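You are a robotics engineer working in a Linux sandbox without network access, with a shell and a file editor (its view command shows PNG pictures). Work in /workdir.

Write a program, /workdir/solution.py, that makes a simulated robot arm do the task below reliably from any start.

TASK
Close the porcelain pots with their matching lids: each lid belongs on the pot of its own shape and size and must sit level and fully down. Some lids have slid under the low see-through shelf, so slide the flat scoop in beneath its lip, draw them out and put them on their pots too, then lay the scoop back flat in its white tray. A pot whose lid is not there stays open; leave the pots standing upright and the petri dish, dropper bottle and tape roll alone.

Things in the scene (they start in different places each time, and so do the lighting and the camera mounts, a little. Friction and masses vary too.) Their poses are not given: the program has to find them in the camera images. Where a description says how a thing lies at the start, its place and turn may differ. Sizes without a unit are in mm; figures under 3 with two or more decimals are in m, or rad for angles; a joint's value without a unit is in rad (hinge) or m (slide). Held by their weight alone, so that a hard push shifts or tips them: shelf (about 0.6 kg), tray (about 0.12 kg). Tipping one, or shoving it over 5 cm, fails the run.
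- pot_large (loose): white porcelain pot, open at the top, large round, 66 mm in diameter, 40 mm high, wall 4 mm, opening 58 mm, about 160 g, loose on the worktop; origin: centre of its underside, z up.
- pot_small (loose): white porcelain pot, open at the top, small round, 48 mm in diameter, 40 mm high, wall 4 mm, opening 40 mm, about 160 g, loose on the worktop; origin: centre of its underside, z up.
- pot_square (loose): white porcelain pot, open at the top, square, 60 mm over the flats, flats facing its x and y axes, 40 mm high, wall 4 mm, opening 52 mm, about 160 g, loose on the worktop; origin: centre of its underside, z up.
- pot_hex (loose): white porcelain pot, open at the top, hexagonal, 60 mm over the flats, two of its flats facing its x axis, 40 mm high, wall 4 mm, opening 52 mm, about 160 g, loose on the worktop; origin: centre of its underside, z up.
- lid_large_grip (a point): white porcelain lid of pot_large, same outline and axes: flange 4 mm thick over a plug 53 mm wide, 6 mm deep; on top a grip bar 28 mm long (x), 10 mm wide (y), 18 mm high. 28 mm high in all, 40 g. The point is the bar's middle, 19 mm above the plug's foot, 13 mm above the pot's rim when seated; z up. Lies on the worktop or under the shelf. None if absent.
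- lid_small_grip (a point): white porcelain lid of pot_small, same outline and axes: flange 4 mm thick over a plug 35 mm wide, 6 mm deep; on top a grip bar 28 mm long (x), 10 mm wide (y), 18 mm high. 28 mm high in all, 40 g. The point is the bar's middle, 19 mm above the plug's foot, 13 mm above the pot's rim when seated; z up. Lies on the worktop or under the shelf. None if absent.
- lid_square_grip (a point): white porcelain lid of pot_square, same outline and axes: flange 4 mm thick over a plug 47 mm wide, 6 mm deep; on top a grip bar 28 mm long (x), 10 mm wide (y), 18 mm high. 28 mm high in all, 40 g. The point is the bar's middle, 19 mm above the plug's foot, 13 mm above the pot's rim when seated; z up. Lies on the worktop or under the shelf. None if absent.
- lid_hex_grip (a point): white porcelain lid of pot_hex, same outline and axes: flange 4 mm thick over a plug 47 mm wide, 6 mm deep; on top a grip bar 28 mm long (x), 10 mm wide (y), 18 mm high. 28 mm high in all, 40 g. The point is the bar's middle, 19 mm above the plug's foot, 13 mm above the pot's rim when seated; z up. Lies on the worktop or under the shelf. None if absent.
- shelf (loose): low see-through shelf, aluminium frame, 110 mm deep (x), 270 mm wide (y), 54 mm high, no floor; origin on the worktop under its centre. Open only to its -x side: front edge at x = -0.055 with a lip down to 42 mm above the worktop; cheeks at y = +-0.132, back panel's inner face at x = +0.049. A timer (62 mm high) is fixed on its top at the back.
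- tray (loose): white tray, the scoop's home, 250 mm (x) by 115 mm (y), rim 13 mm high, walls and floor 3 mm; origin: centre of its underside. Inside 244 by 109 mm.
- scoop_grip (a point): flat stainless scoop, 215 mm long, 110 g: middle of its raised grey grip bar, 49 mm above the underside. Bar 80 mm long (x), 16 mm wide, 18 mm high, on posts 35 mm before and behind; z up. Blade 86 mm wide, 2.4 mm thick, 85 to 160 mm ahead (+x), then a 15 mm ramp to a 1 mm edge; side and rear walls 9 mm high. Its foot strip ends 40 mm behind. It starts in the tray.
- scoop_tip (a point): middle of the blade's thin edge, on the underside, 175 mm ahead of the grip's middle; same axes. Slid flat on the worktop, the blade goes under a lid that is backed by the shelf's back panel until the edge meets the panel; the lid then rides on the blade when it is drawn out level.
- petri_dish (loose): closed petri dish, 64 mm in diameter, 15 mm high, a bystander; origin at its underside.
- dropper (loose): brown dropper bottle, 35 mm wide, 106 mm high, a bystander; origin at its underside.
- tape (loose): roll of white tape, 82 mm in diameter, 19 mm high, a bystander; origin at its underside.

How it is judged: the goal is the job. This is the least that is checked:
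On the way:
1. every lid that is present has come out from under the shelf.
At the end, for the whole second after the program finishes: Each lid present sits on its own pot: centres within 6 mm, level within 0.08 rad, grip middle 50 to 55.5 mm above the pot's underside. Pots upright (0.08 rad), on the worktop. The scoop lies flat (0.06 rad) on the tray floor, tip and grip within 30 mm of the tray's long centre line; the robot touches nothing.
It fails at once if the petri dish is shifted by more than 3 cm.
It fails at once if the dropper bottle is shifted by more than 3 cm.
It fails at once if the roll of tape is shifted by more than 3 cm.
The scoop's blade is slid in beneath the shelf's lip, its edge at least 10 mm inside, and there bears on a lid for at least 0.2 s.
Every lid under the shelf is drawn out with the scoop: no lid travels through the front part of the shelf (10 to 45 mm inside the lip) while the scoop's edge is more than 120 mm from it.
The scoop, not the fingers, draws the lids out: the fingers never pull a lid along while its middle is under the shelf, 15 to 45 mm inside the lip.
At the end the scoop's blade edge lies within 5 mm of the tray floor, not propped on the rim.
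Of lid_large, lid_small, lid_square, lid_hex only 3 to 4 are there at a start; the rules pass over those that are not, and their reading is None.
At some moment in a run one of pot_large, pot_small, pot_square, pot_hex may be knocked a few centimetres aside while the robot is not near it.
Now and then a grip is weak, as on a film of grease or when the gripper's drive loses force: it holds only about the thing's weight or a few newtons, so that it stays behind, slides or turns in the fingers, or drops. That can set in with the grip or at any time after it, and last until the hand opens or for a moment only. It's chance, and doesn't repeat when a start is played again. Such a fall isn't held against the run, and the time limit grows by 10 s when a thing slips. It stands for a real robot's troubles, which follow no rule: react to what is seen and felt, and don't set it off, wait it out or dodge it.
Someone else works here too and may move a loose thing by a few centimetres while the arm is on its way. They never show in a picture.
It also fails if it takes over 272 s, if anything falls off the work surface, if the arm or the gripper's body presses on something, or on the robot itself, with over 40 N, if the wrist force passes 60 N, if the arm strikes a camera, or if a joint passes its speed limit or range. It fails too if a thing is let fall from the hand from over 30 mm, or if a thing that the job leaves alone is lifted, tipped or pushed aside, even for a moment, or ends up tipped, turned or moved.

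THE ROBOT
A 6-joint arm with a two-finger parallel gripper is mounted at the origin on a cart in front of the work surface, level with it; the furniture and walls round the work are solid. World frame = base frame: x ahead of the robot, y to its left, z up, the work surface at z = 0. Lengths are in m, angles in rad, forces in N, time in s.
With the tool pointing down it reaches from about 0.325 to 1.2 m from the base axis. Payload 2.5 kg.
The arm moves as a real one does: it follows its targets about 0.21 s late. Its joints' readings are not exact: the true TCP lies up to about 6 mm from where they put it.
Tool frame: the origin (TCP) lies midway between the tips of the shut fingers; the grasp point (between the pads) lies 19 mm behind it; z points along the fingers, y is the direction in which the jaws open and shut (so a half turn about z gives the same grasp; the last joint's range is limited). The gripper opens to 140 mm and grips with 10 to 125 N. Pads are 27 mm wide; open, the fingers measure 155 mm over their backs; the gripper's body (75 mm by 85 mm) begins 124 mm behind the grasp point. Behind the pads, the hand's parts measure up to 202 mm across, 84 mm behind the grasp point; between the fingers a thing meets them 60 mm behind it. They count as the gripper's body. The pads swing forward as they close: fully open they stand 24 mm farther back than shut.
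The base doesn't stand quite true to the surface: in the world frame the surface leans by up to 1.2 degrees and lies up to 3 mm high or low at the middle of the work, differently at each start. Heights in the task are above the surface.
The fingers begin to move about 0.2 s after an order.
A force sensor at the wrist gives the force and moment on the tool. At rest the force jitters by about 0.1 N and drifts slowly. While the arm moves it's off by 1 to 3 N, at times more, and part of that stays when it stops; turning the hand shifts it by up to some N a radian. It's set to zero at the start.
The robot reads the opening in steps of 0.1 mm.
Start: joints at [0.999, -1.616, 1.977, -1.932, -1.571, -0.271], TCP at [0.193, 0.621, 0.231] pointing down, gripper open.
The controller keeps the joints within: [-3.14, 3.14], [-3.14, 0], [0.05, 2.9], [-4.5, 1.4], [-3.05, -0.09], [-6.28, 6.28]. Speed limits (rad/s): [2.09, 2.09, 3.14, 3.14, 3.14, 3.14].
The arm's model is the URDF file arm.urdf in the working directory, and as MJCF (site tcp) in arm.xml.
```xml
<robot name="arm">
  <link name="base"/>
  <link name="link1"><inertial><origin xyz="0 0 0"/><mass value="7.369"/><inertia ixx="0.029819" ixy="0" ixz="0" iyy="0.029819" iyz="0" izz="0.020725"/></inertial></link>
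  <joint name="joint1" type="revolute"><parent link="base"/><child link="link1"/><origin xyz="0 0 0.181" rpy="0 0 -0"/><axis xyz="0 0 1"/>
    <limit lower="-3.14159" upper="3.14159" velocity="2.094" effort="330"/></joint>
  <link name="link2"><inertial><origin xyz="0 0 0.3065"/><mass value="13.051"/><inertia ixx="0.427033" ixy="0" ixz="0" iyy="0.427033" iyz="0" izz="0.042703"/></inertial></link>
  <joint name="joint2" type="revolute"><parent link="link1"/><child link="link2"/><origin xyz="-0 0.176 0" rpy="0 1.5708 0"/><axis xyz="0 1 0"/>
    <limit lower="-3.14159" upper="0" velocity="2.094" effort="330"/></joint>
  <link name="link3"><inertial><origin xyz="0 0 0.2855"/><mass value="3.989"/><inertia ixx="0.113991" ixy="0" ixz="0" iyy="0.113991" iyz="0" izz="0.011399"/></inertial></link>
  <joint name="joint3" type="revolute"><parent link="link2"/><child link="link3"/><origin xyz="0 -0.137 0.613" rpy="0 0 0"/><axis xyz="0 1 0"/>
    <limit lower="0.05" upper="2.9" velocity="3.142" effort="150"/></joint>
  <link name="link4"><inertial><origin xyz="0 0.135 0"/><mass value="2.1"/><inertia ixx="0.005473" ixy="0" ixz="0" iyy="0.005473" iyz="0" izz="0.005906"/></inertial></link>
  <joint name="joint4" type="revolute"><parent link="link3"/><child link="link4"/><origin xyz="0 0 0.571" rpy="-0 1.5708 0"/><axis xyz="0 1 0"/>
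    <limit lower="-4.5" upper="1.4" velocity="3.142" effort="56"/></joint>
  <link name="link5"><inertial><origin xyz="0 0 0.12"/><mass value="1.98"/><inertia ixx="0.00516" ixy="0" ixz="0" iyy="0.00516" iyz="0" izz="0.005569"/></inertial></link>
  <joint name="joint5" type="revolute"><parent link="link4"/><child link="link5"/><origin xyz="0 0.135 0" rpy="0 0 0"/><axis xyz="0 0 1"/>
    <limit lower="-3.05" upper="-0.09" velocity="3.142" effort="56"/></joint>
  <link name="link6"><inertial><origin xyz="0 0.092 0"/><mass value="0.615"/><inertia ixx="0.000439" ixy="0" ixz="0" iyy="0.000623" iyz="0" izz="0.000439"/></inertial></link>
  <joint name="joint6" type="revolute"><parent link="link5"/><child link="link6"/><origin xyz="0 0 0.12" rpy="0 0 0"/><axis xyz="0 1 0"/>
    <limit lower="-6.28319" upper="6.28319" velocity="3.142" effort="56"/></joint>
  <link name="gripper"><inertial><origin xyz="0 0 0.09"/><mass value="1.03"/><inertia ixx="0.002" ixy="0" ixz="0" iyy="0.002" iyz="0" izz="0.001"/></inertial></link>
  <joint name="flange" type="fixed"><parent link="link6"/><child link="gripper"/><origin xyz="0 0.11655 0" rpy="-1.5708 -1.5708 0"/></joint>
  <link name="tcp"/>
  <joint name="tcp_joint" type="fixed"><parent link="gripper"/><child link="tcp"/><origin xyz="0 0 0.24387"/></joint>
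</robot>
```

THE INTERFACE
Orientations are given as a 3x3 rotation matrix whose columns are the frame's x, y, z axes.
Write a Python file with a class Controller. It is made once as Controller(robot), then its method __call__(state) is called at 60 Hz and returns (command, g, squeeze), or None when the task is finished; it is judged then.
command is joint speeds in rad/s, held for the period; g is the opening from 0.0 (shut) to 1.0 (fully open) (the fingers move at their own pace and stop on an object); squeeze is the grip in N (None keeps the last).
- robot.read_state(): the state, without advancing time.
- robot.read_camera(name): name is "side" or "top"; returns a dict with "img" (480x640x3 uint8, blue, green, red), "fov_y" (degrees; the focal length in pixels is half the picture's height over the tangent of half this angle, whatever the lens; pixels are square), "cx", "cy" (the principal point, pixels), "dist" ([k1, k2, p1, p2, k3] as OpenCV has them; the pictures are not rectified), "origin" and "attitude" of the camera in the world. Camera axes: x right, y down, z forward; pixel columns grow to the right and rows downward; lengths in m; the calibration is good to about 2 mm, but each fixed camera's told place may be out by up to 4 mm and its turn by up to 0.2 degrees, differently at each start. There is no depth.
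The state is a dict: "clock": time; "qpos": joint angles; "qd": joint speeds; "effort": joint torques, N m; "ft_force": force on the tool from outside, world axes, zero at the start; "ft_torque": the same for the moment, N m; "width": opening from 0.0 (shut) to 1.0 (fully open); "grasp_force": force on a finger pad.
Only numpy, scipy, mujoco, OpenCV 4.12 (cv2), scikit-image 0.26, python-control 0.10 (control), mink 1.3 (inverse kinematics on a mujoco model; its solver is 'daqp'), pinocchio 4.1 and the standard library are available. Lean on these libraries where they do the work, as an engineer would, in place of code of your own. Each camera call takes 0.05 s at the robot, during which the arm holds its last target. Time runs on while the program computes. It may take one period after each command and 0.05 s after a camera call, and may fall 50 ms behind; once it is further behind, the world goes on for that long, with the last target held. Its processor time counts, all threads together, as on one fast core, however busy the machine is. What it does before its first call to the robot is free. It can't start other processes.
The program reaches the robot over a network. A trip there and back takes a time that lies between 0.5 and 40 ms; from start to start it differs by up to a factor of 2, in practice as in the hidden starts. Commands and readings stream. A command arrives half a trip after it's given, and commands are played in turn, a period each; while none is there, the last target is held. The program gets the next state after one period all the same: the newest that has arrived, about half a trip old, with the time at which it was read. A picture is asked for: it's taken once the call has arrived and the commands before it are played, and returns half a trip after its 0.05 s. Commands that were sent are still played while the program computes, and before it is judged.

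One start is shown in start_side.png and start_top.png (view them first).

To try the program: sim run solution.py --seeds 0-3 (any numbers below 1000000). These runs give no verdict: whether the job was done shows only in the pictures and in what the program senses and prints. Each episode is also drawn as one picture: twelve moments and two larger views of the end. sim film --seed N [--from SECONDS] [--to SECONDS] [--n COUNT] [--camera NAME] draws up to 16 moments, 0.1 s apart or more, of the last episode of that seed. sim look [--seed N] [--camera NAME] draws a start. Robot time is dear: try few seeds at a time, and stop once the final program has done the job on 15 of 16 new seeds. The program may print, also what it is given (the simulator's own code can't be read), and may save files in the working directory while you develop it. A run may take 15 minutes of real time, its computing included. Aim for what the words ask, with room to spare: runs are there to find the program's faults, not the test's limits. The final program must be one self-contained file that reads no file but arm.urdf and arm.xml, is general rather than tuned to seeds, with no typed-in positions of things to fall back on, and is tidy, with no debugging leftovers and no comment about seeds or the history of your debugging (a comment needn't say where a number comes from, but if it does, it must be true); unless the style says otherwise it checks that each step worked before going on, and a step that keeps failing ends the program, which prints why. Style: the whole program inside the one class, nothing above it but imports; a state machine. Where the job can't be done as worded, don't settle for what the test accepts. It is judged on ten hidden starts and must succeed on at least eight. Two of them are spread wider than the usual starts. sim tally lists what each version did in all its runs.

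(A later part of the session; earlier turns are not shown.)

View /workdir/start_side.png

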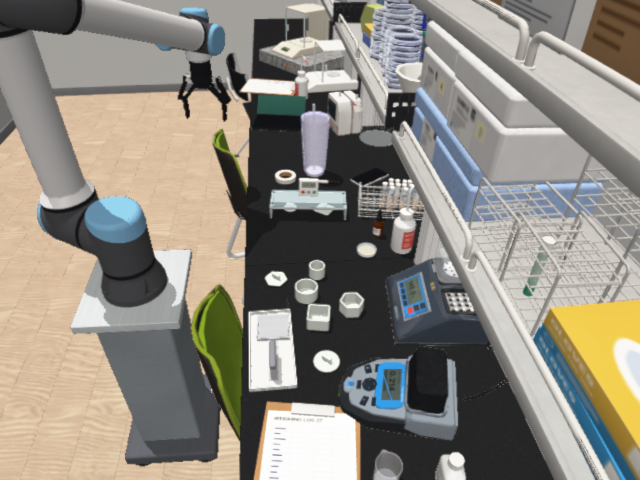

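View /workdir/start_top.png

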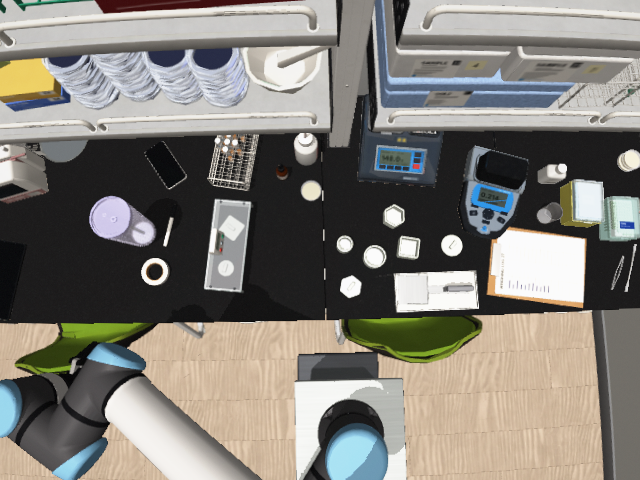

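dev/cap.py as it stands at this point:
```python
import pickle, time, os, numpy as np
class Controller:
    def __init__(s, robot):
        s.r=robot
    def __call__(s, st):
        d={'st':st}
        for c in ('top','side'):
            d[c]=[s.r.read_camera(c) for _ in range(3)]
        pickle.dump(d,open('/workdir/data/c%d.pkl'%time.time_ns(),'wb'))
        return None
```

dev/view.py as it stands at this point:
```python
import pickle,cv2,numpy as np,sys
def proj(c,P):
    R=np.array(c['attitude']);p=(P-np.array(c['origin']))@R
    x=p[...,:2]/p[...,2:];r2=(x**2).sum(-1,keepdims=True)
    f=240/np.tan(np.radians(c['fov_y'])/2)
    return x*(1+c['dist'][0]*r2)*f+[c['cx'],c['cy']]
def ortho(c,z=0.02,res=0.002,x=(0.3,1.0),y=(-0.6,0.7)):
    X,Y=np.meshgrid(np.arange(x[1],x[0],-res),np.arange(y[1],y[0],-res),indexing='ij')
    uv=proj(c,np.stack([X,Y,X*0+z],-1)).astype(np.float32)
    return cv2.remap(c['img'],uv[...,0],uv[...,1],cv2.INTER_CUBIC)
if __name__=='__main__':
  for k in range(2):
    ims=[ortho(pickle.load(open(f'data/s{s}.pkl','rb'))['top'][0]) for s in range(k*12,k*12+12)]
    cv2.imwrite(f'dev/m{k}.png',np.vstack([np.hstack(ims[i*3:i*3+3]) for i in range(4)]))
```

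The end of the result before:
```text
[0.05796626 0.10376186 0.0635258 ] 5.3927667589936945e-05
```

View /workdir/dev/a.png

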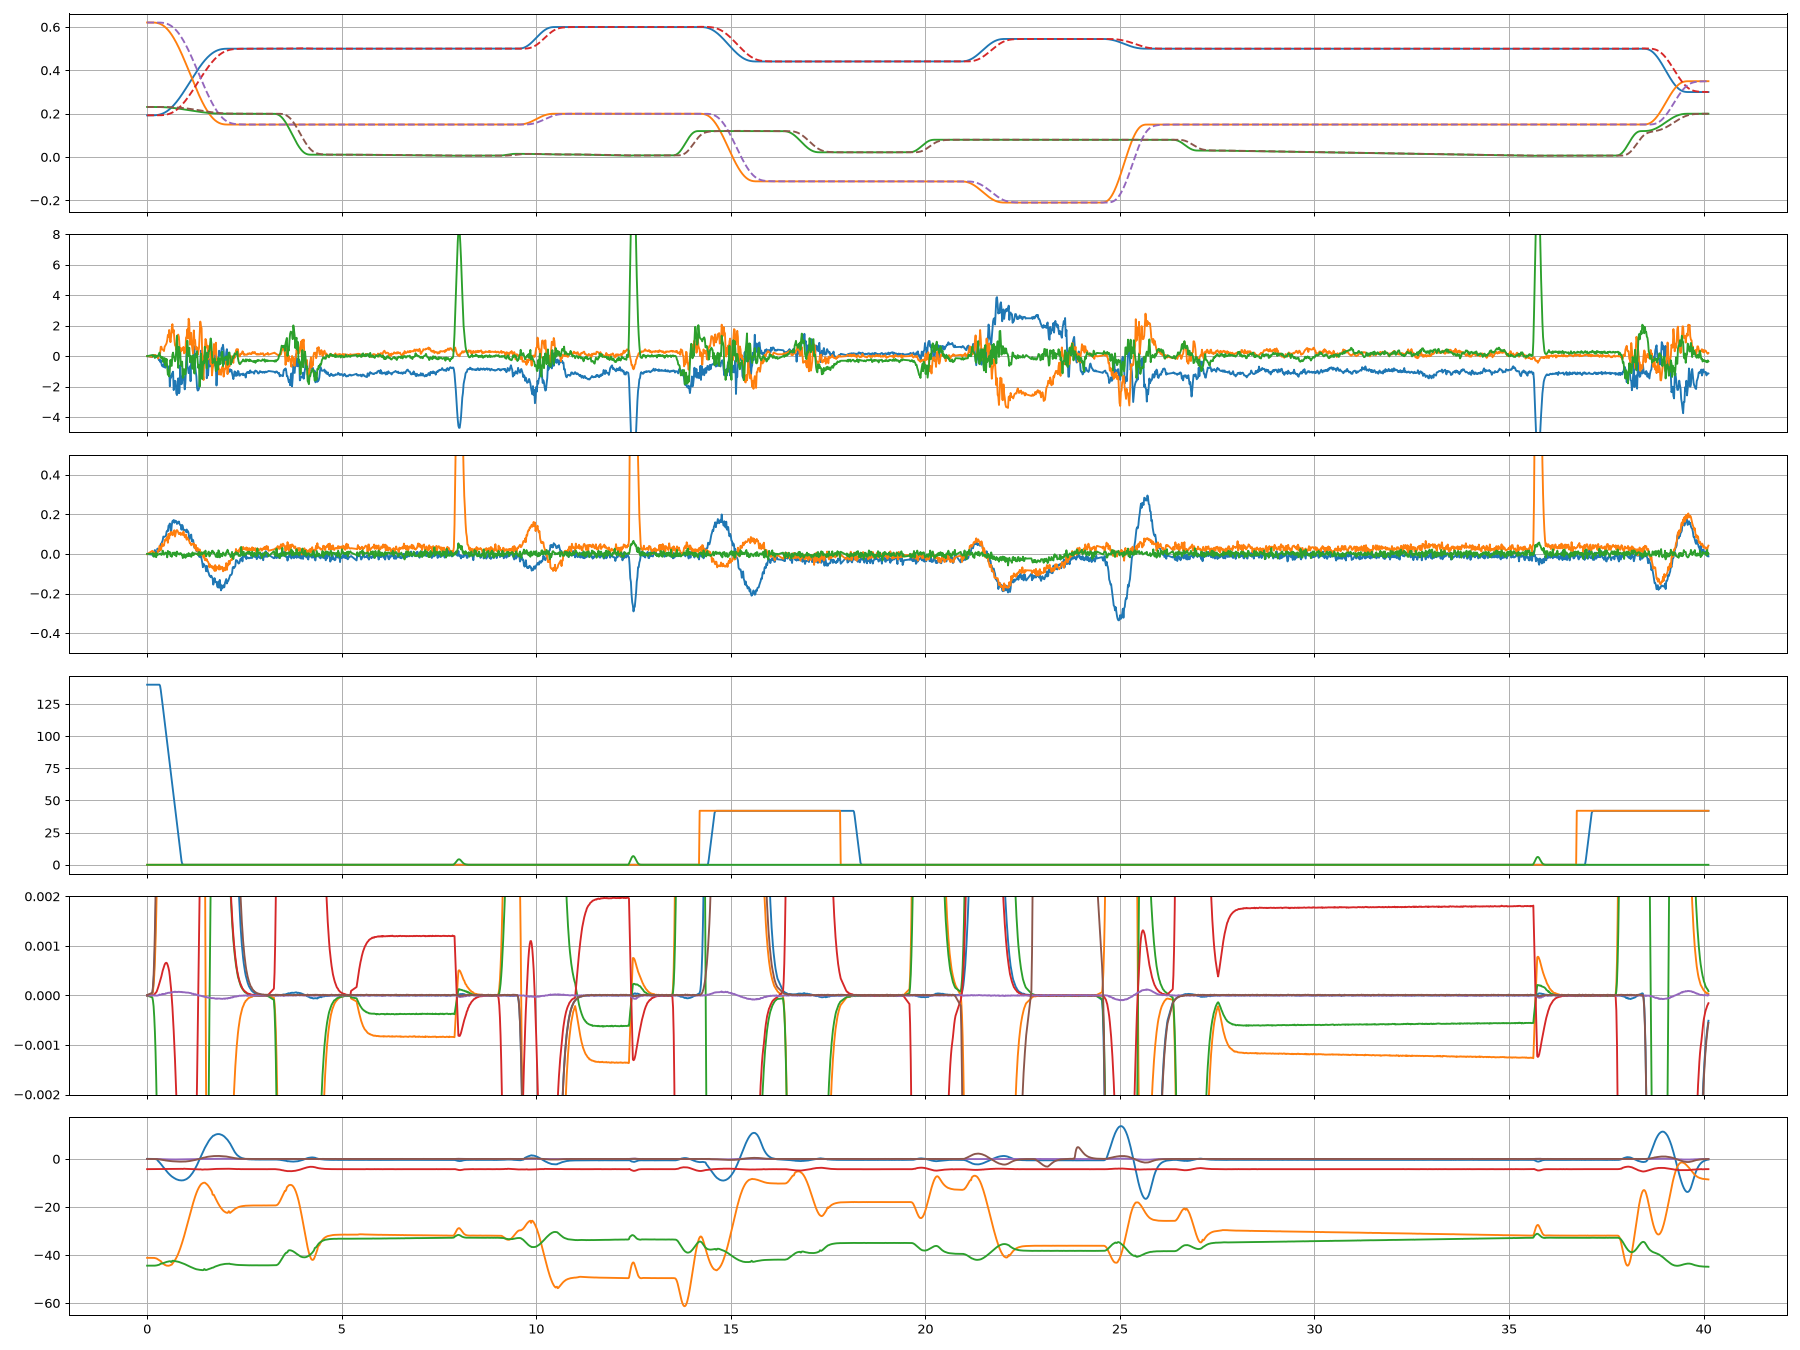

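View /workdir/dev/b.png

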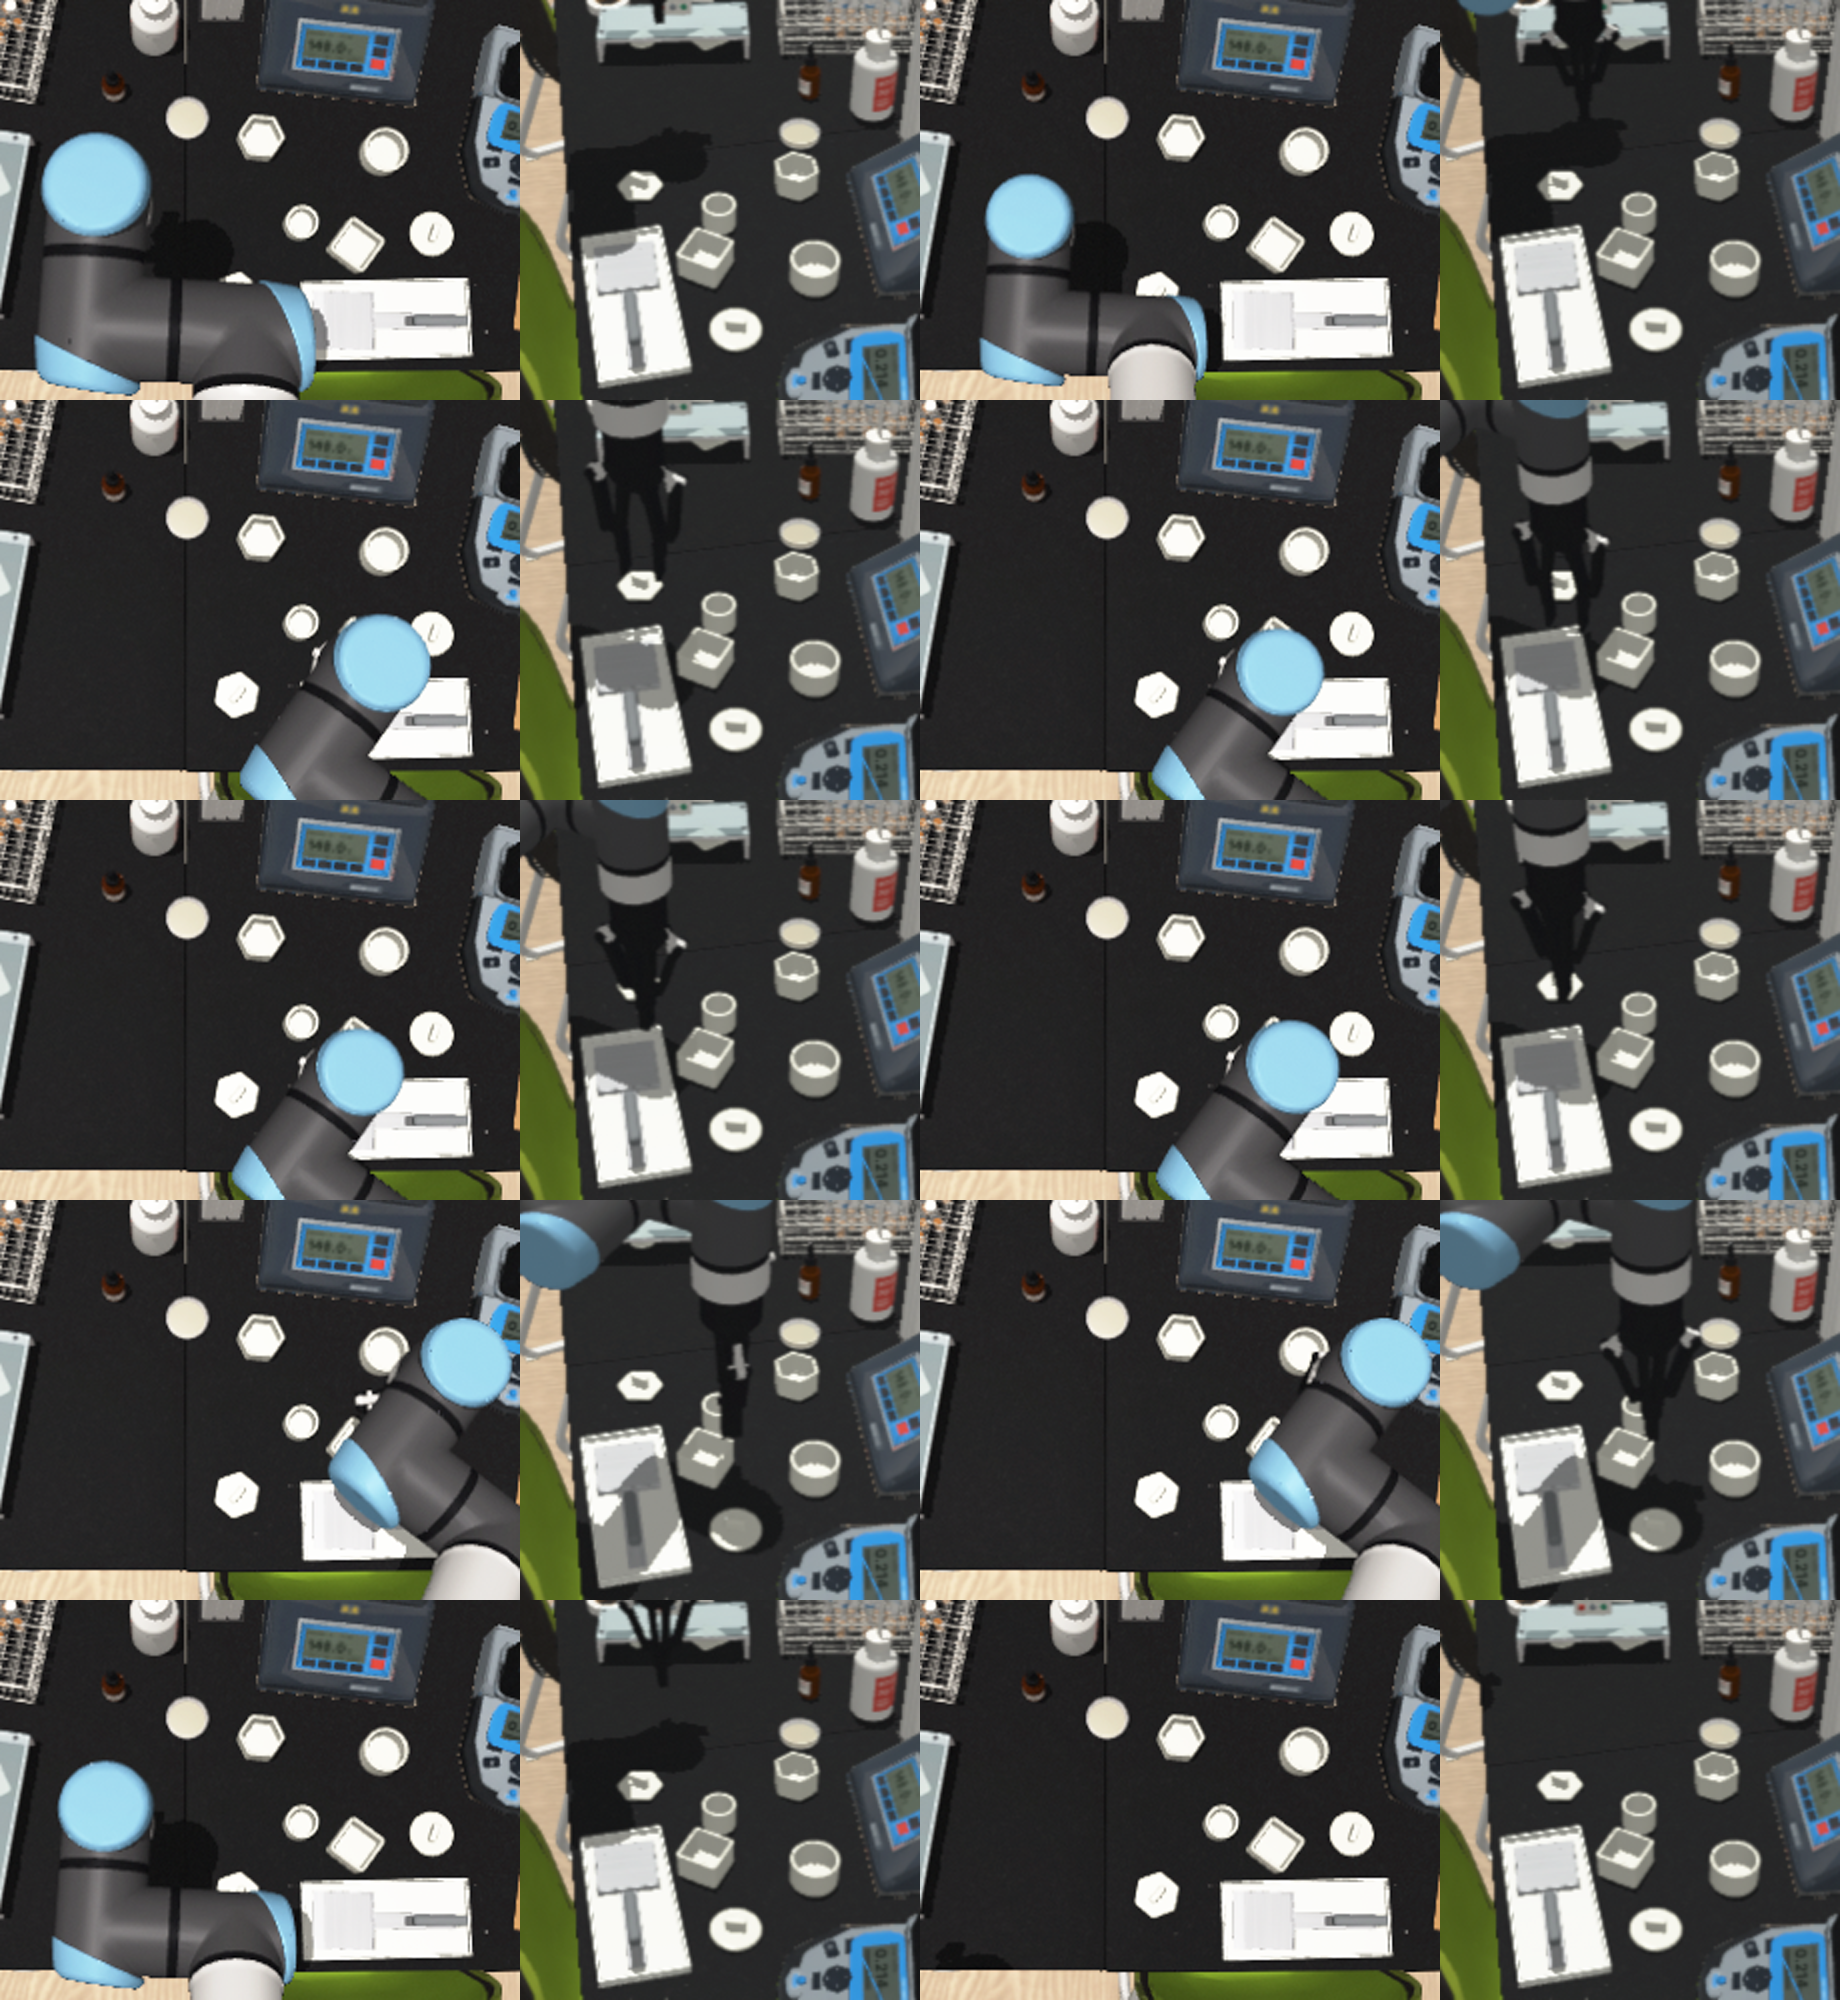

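```bash
cd /workdir; cat > dev/v5.py <<'E'
import sys; sys.path.insert(0,'dev')
from view import *
rows=[]
for s,x0,y0 in ((0,0.405,-0.235),(3,0.395,-0.30),(23,0.39,-0.21),(4,0.485,-0.22)):
    d=pickle.load(open(f'data/s{s}.pkl','rb'))
    rows.append(np.hstack([ortho(d[c][0],z=z,res=0.0005,x=(x0-0.075,x0+0.075),y=(y0-0.16,y0+0.16)) for c,z in (('top',0.005),('top',0.058),('side',0.005))]))
for s,x0,y0 in ((0,0.55,0.37),):
    d=pickle.load(open(f'data/s{s}.pkl','rb'))
    rows.append(np.hstack([ortho(d[c][0],z=z,res=0.0005,x=(x0-0.17,x0+0.17),y=(y0-0.16,y0+0.16)) for c,z in (('top',0.054),('side',0.054),('side',0.0))]))
cv2.imwrite('dev/a.png',np.vstack([r[:,:1920] for r in rows]))
d=pickle.load(open(f'data/s0.pkl','rb'))
np.set_printoptions(linewidth=250)
print(d['top'][0]['img'][242:272,442:470,1])
E
python dev/v5.py
```

View /workdir/dev/a.png

```text
[[ 28  29  29  29  29  27  28  30  29  26  29  29  30  30  31  29  28  27  29  31  30  31  31  30  30  27  30  29]
 [ 29  29  28  28  29  29  29  29  30  29  29  28  28  30  31  29  29  30  30  32  29  29  29  30  28  29  30  28]
 [ 29  29  28  29  27  28  30  29  30  30  29  28  29  26  29  27  28  29  30  31  29  28  29  30  27  30  29  30]
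 [ 30  30  30  28  30  27  28  31  31  29  31  43  66  66  48  41  28  28  29  31  29  29  29  29  30  31  28  31]
 [ 28  31  31  28  29  28  28  28  55  91 186 209 217 218 214 209 204 118  40  30  30  30  29  29  29  29  29  30]
 [ 29  29  30  28  31  28  28  70 191 223 245 248 249 249 249 248 248 230 204  91  30  28  32  29  30  28  29  29]
 [ 28  31  28  29  30  44 168 216 245 249 249 249 249 249 249 249 249 249 247 222 144  29  29  28  29  29  30  29]
 [ 29  31  29  31  38 163 239 248 249 249 249 249 249 249 249 249 249 249 248 248 233 140  29  30  28  30  30  28]
 [ 30  30  30  28 103 232 248 249 249 249 249 249 249 249 249 249 249 249 249 249 248 230 107  30  28  28  30  28]
 [ 30  28  30  38 202 246 249 249 249 249 249 249 249 249 236 240 243 246 249 249 249 247 218  53  30  30  30  29]
 [ 30  29  31 103 237 249 249 249 249 249 249 249 249 244 179 241 245 245 240 249 248 249 245 186  29  30  31  30]
 [ 29  30  38 183 244 249 249 249 249 249 249 249 249 217 160 249 249 248 243 249 249 249 248 235  54  28  30  28]
 [ 29  30  44 222 247 249 249 249 249 249 249 249 249 170 170 251 249 242 249 249 249 249 249 240  91  32  29  27]
 [ 29  28  55 229 248 249 249 249 249 249 249 249 243 153 229 252 248 239 249 248 249 248 249 243 152  31  29  29]
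 [ 30  27  65 231 248 249 249 249 249 249 249 249 217 157 248 251 246 237 249 249 248 248 249 246 209  30  28  28]
 [ 30  30  58 229 248 249 249 249 249 249 249 249 192 190 251 250 234 244 249 248 249 249 249 247 225  29  28  30]
 [ 29  29  36 220 247 249 249 249 249 249 249 243 176 232 252 249 216 249 249 248 249 249 248 245 198  30  27  31]
 [ 29  28  24 208 246 249 249 249 249 249 249 238 162 240 251 247 237 249 249 249 249 249 248 243 159  30  31  28]
 [ 28  28  28 144 240 249 249 249 249 249 249 246 197 195 209 235 247 249 249 249 248 249 248 237  92  30  28  29]
 [ 29  29  27  50 214 246 249 249 249 249 249 249 242 235 235 244 249 249 249 249 249 248 249 238  34  27  28  27]
 [ 28  31  27  28 129 238 248 249 249 249 249 249 249 249 249 249 249 249 249 249 249 249 245 165  30  29  27  28]
 [ 30  29  30  28  41 167 241 248 249 249 249 249 249 249 249 249 249 249 249 249 249 245 198  49  28  29  29  28]
 [ 29  31  30  31  29  58 166 242 248 249 249 249 249 249 249 249 249 249 249 249 243 183  85  29  29  28  29  28]
 [ 28  28  28  30  28  28  54 165 243 248 249 249 249 249 249 249 249 249 249 242 162  67  30  28  30  30  31  30]
 [ 29  29  28  28  30  29  30  46 158 199 241 250 251 250 250 249 248 242 192 152  48  29  30  30  30  29  30  28]
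 [ 29  30  29  30  32  29  29  31  35  75 144 176 191 190 204 179 175 139  67  41  28  31  32  29  28  28  30  27]
 [ 31  32  29  31  30  29  27  28  27  28  27  30  52  60  80  52  48  30  29  30  28  29  30  29  30  27  29  29]
 [ 32  31  31  30  31  28  27  28  29  27  28  28  30  32  31  31  32  32  29  29  28  30  29  30  32  31  29  28]
 [ 30  29  30  32  29  30  27  29  28  29  28  28  29  29  29  31  32  32  29  28  29  31  29  30  31  29  29  29]
 [ 28  31  29  30  29  29  28  28  28  28  32  30  28  28  28  31  30  29  27  27  31  30  27  30  30  28  29  28]]
```

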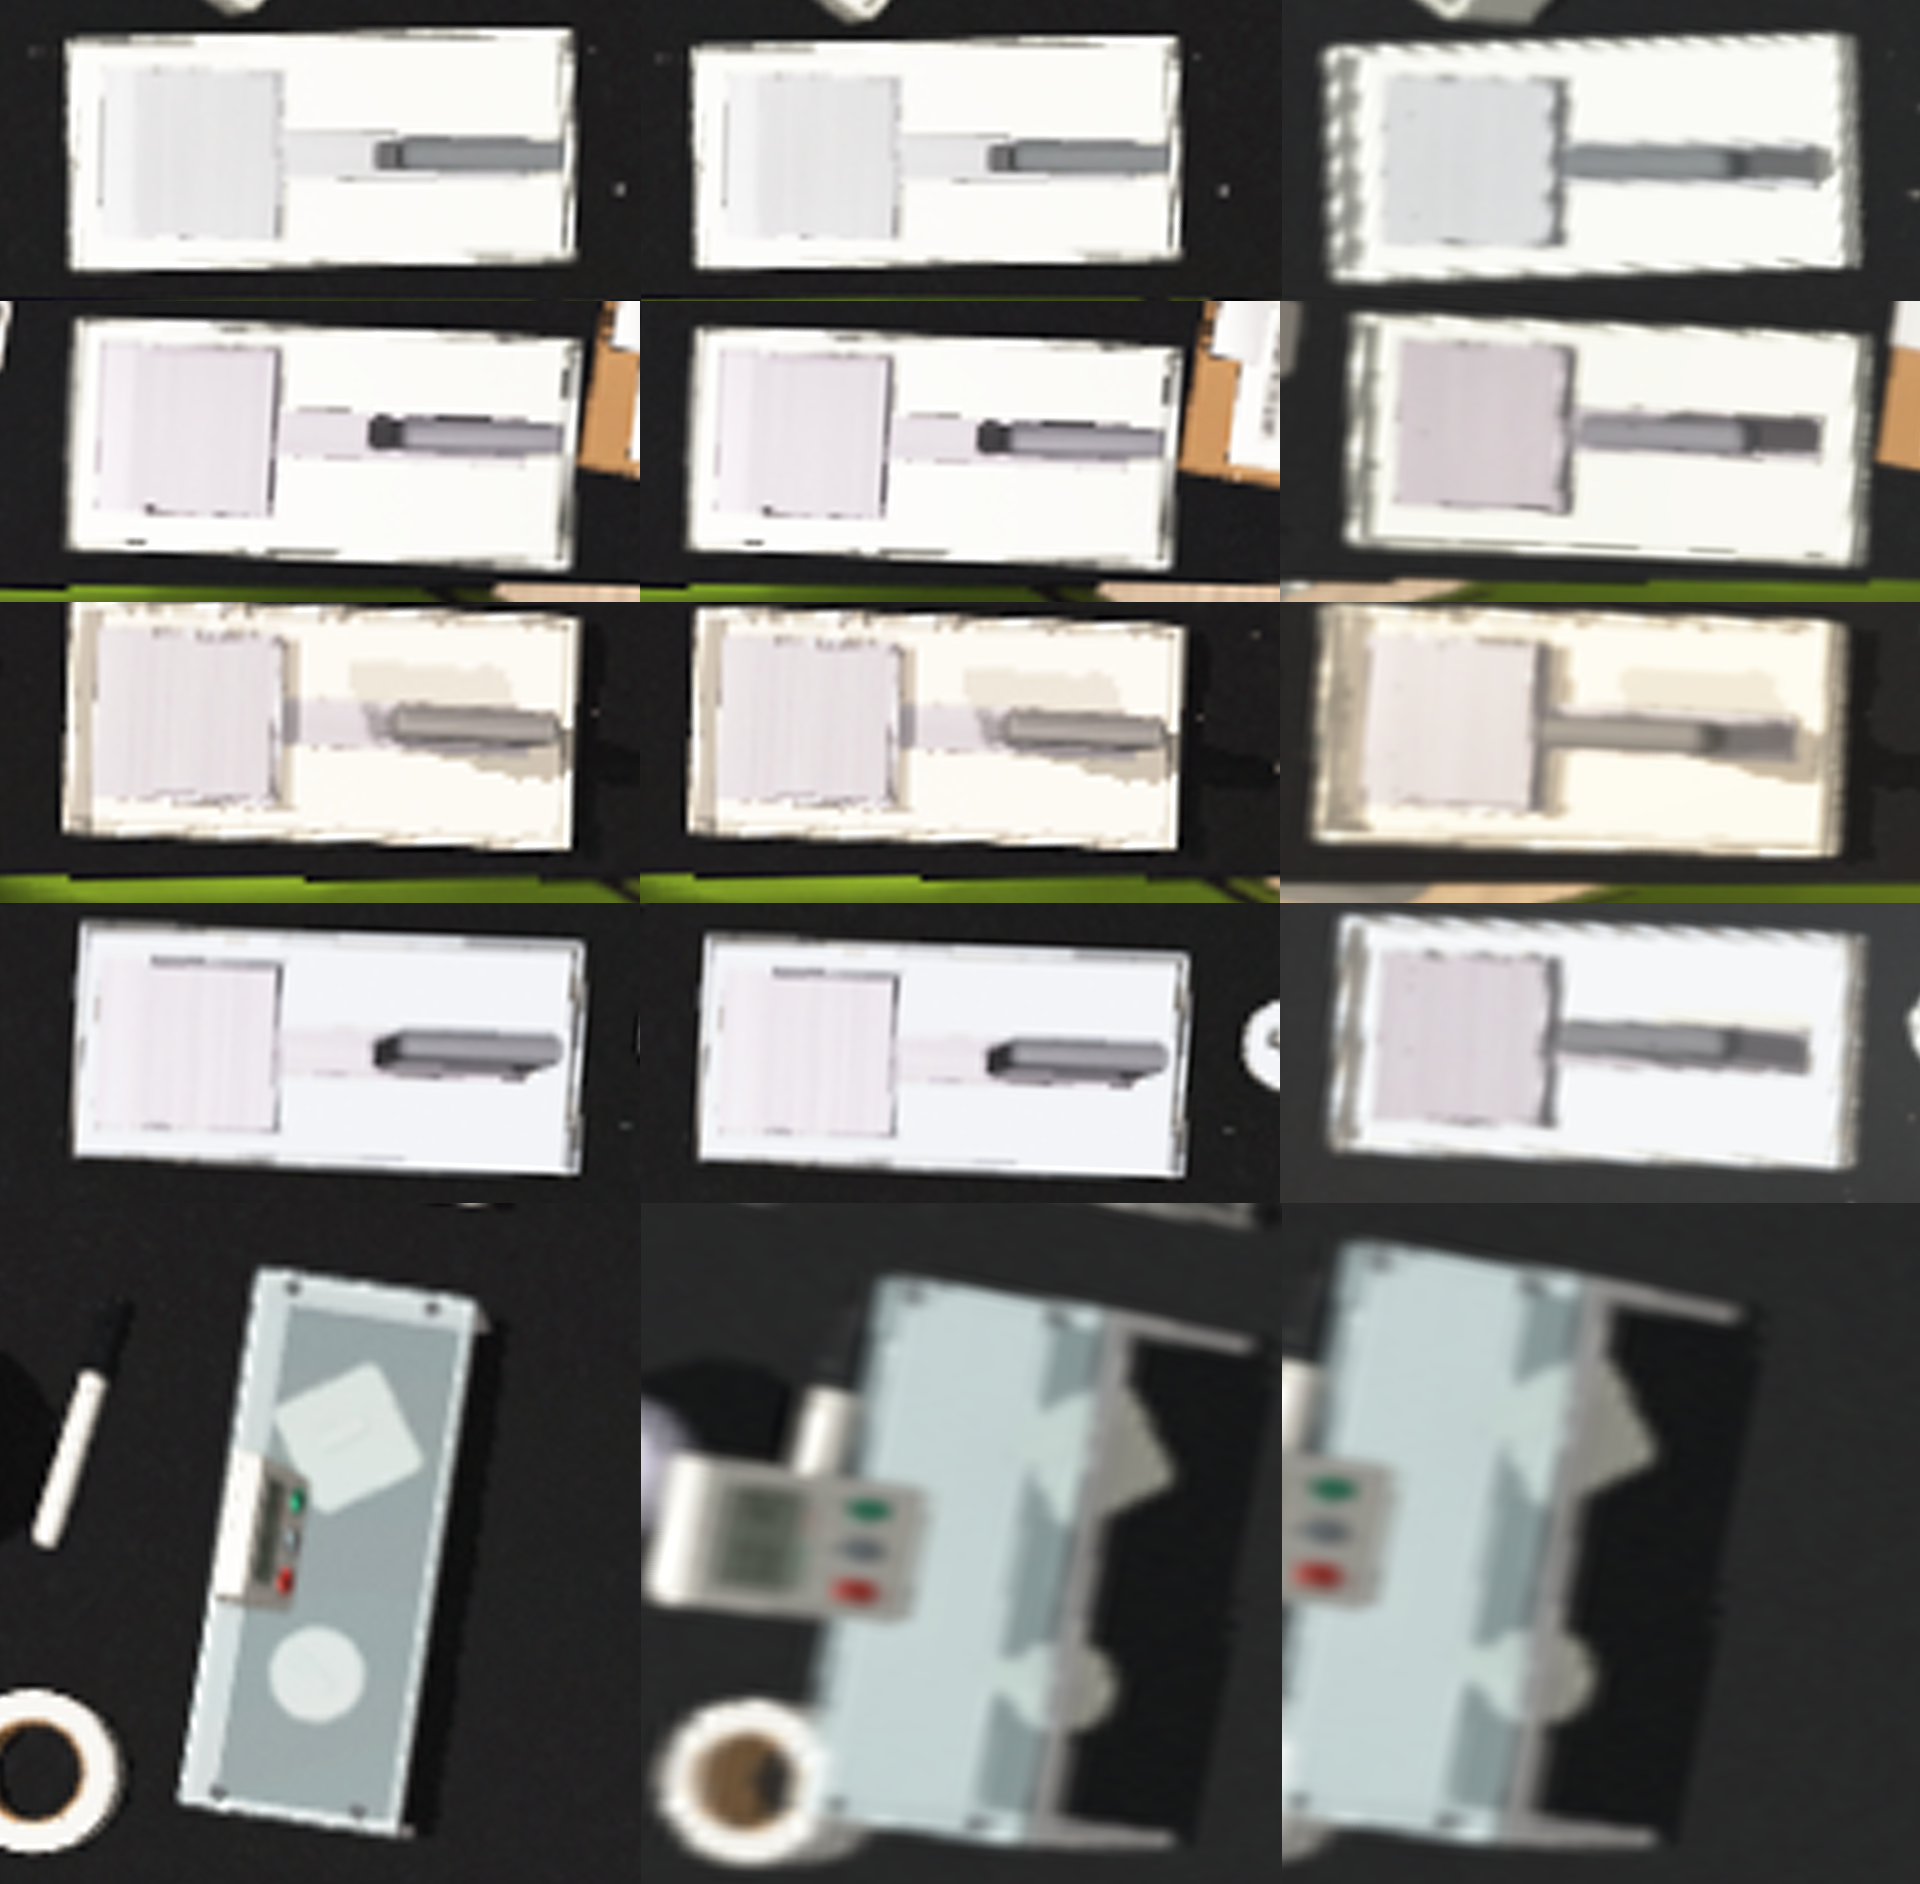

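```bash
cd /workdir; sed -i 's/range(3)/range(1)/' dev/cap.py; for s in $(seq 24 71); do sim run dev/cap.py --seeds $s >/dev/null; mv data/c*.pkl data/s$s.pkl; done
python - <<'E'
import sys; sys.path.insert(0,'dev')
from view import *
for k in range(2):
    ims=[]
    for s in range(24+k*24,48+k*24):
        im=ortho(pickle.load(open(f'data/s{s}.pkl','rb'))['top'][0],res=0.0024,x=(0.3,0.86),y=(-0.55,0.65)); cv2.putText(im,str(s),(5,20),0,0.7,(0,255,255),2); ims.append(im)
    cv2.imwrite(f'dev/m{k}.png',np.vstack([np.hstack(ims[i*4:i*4+4]) for i in range(6)]))
E
```

View /workdir/dev/m0.png

View /workdir/dev/m1.png

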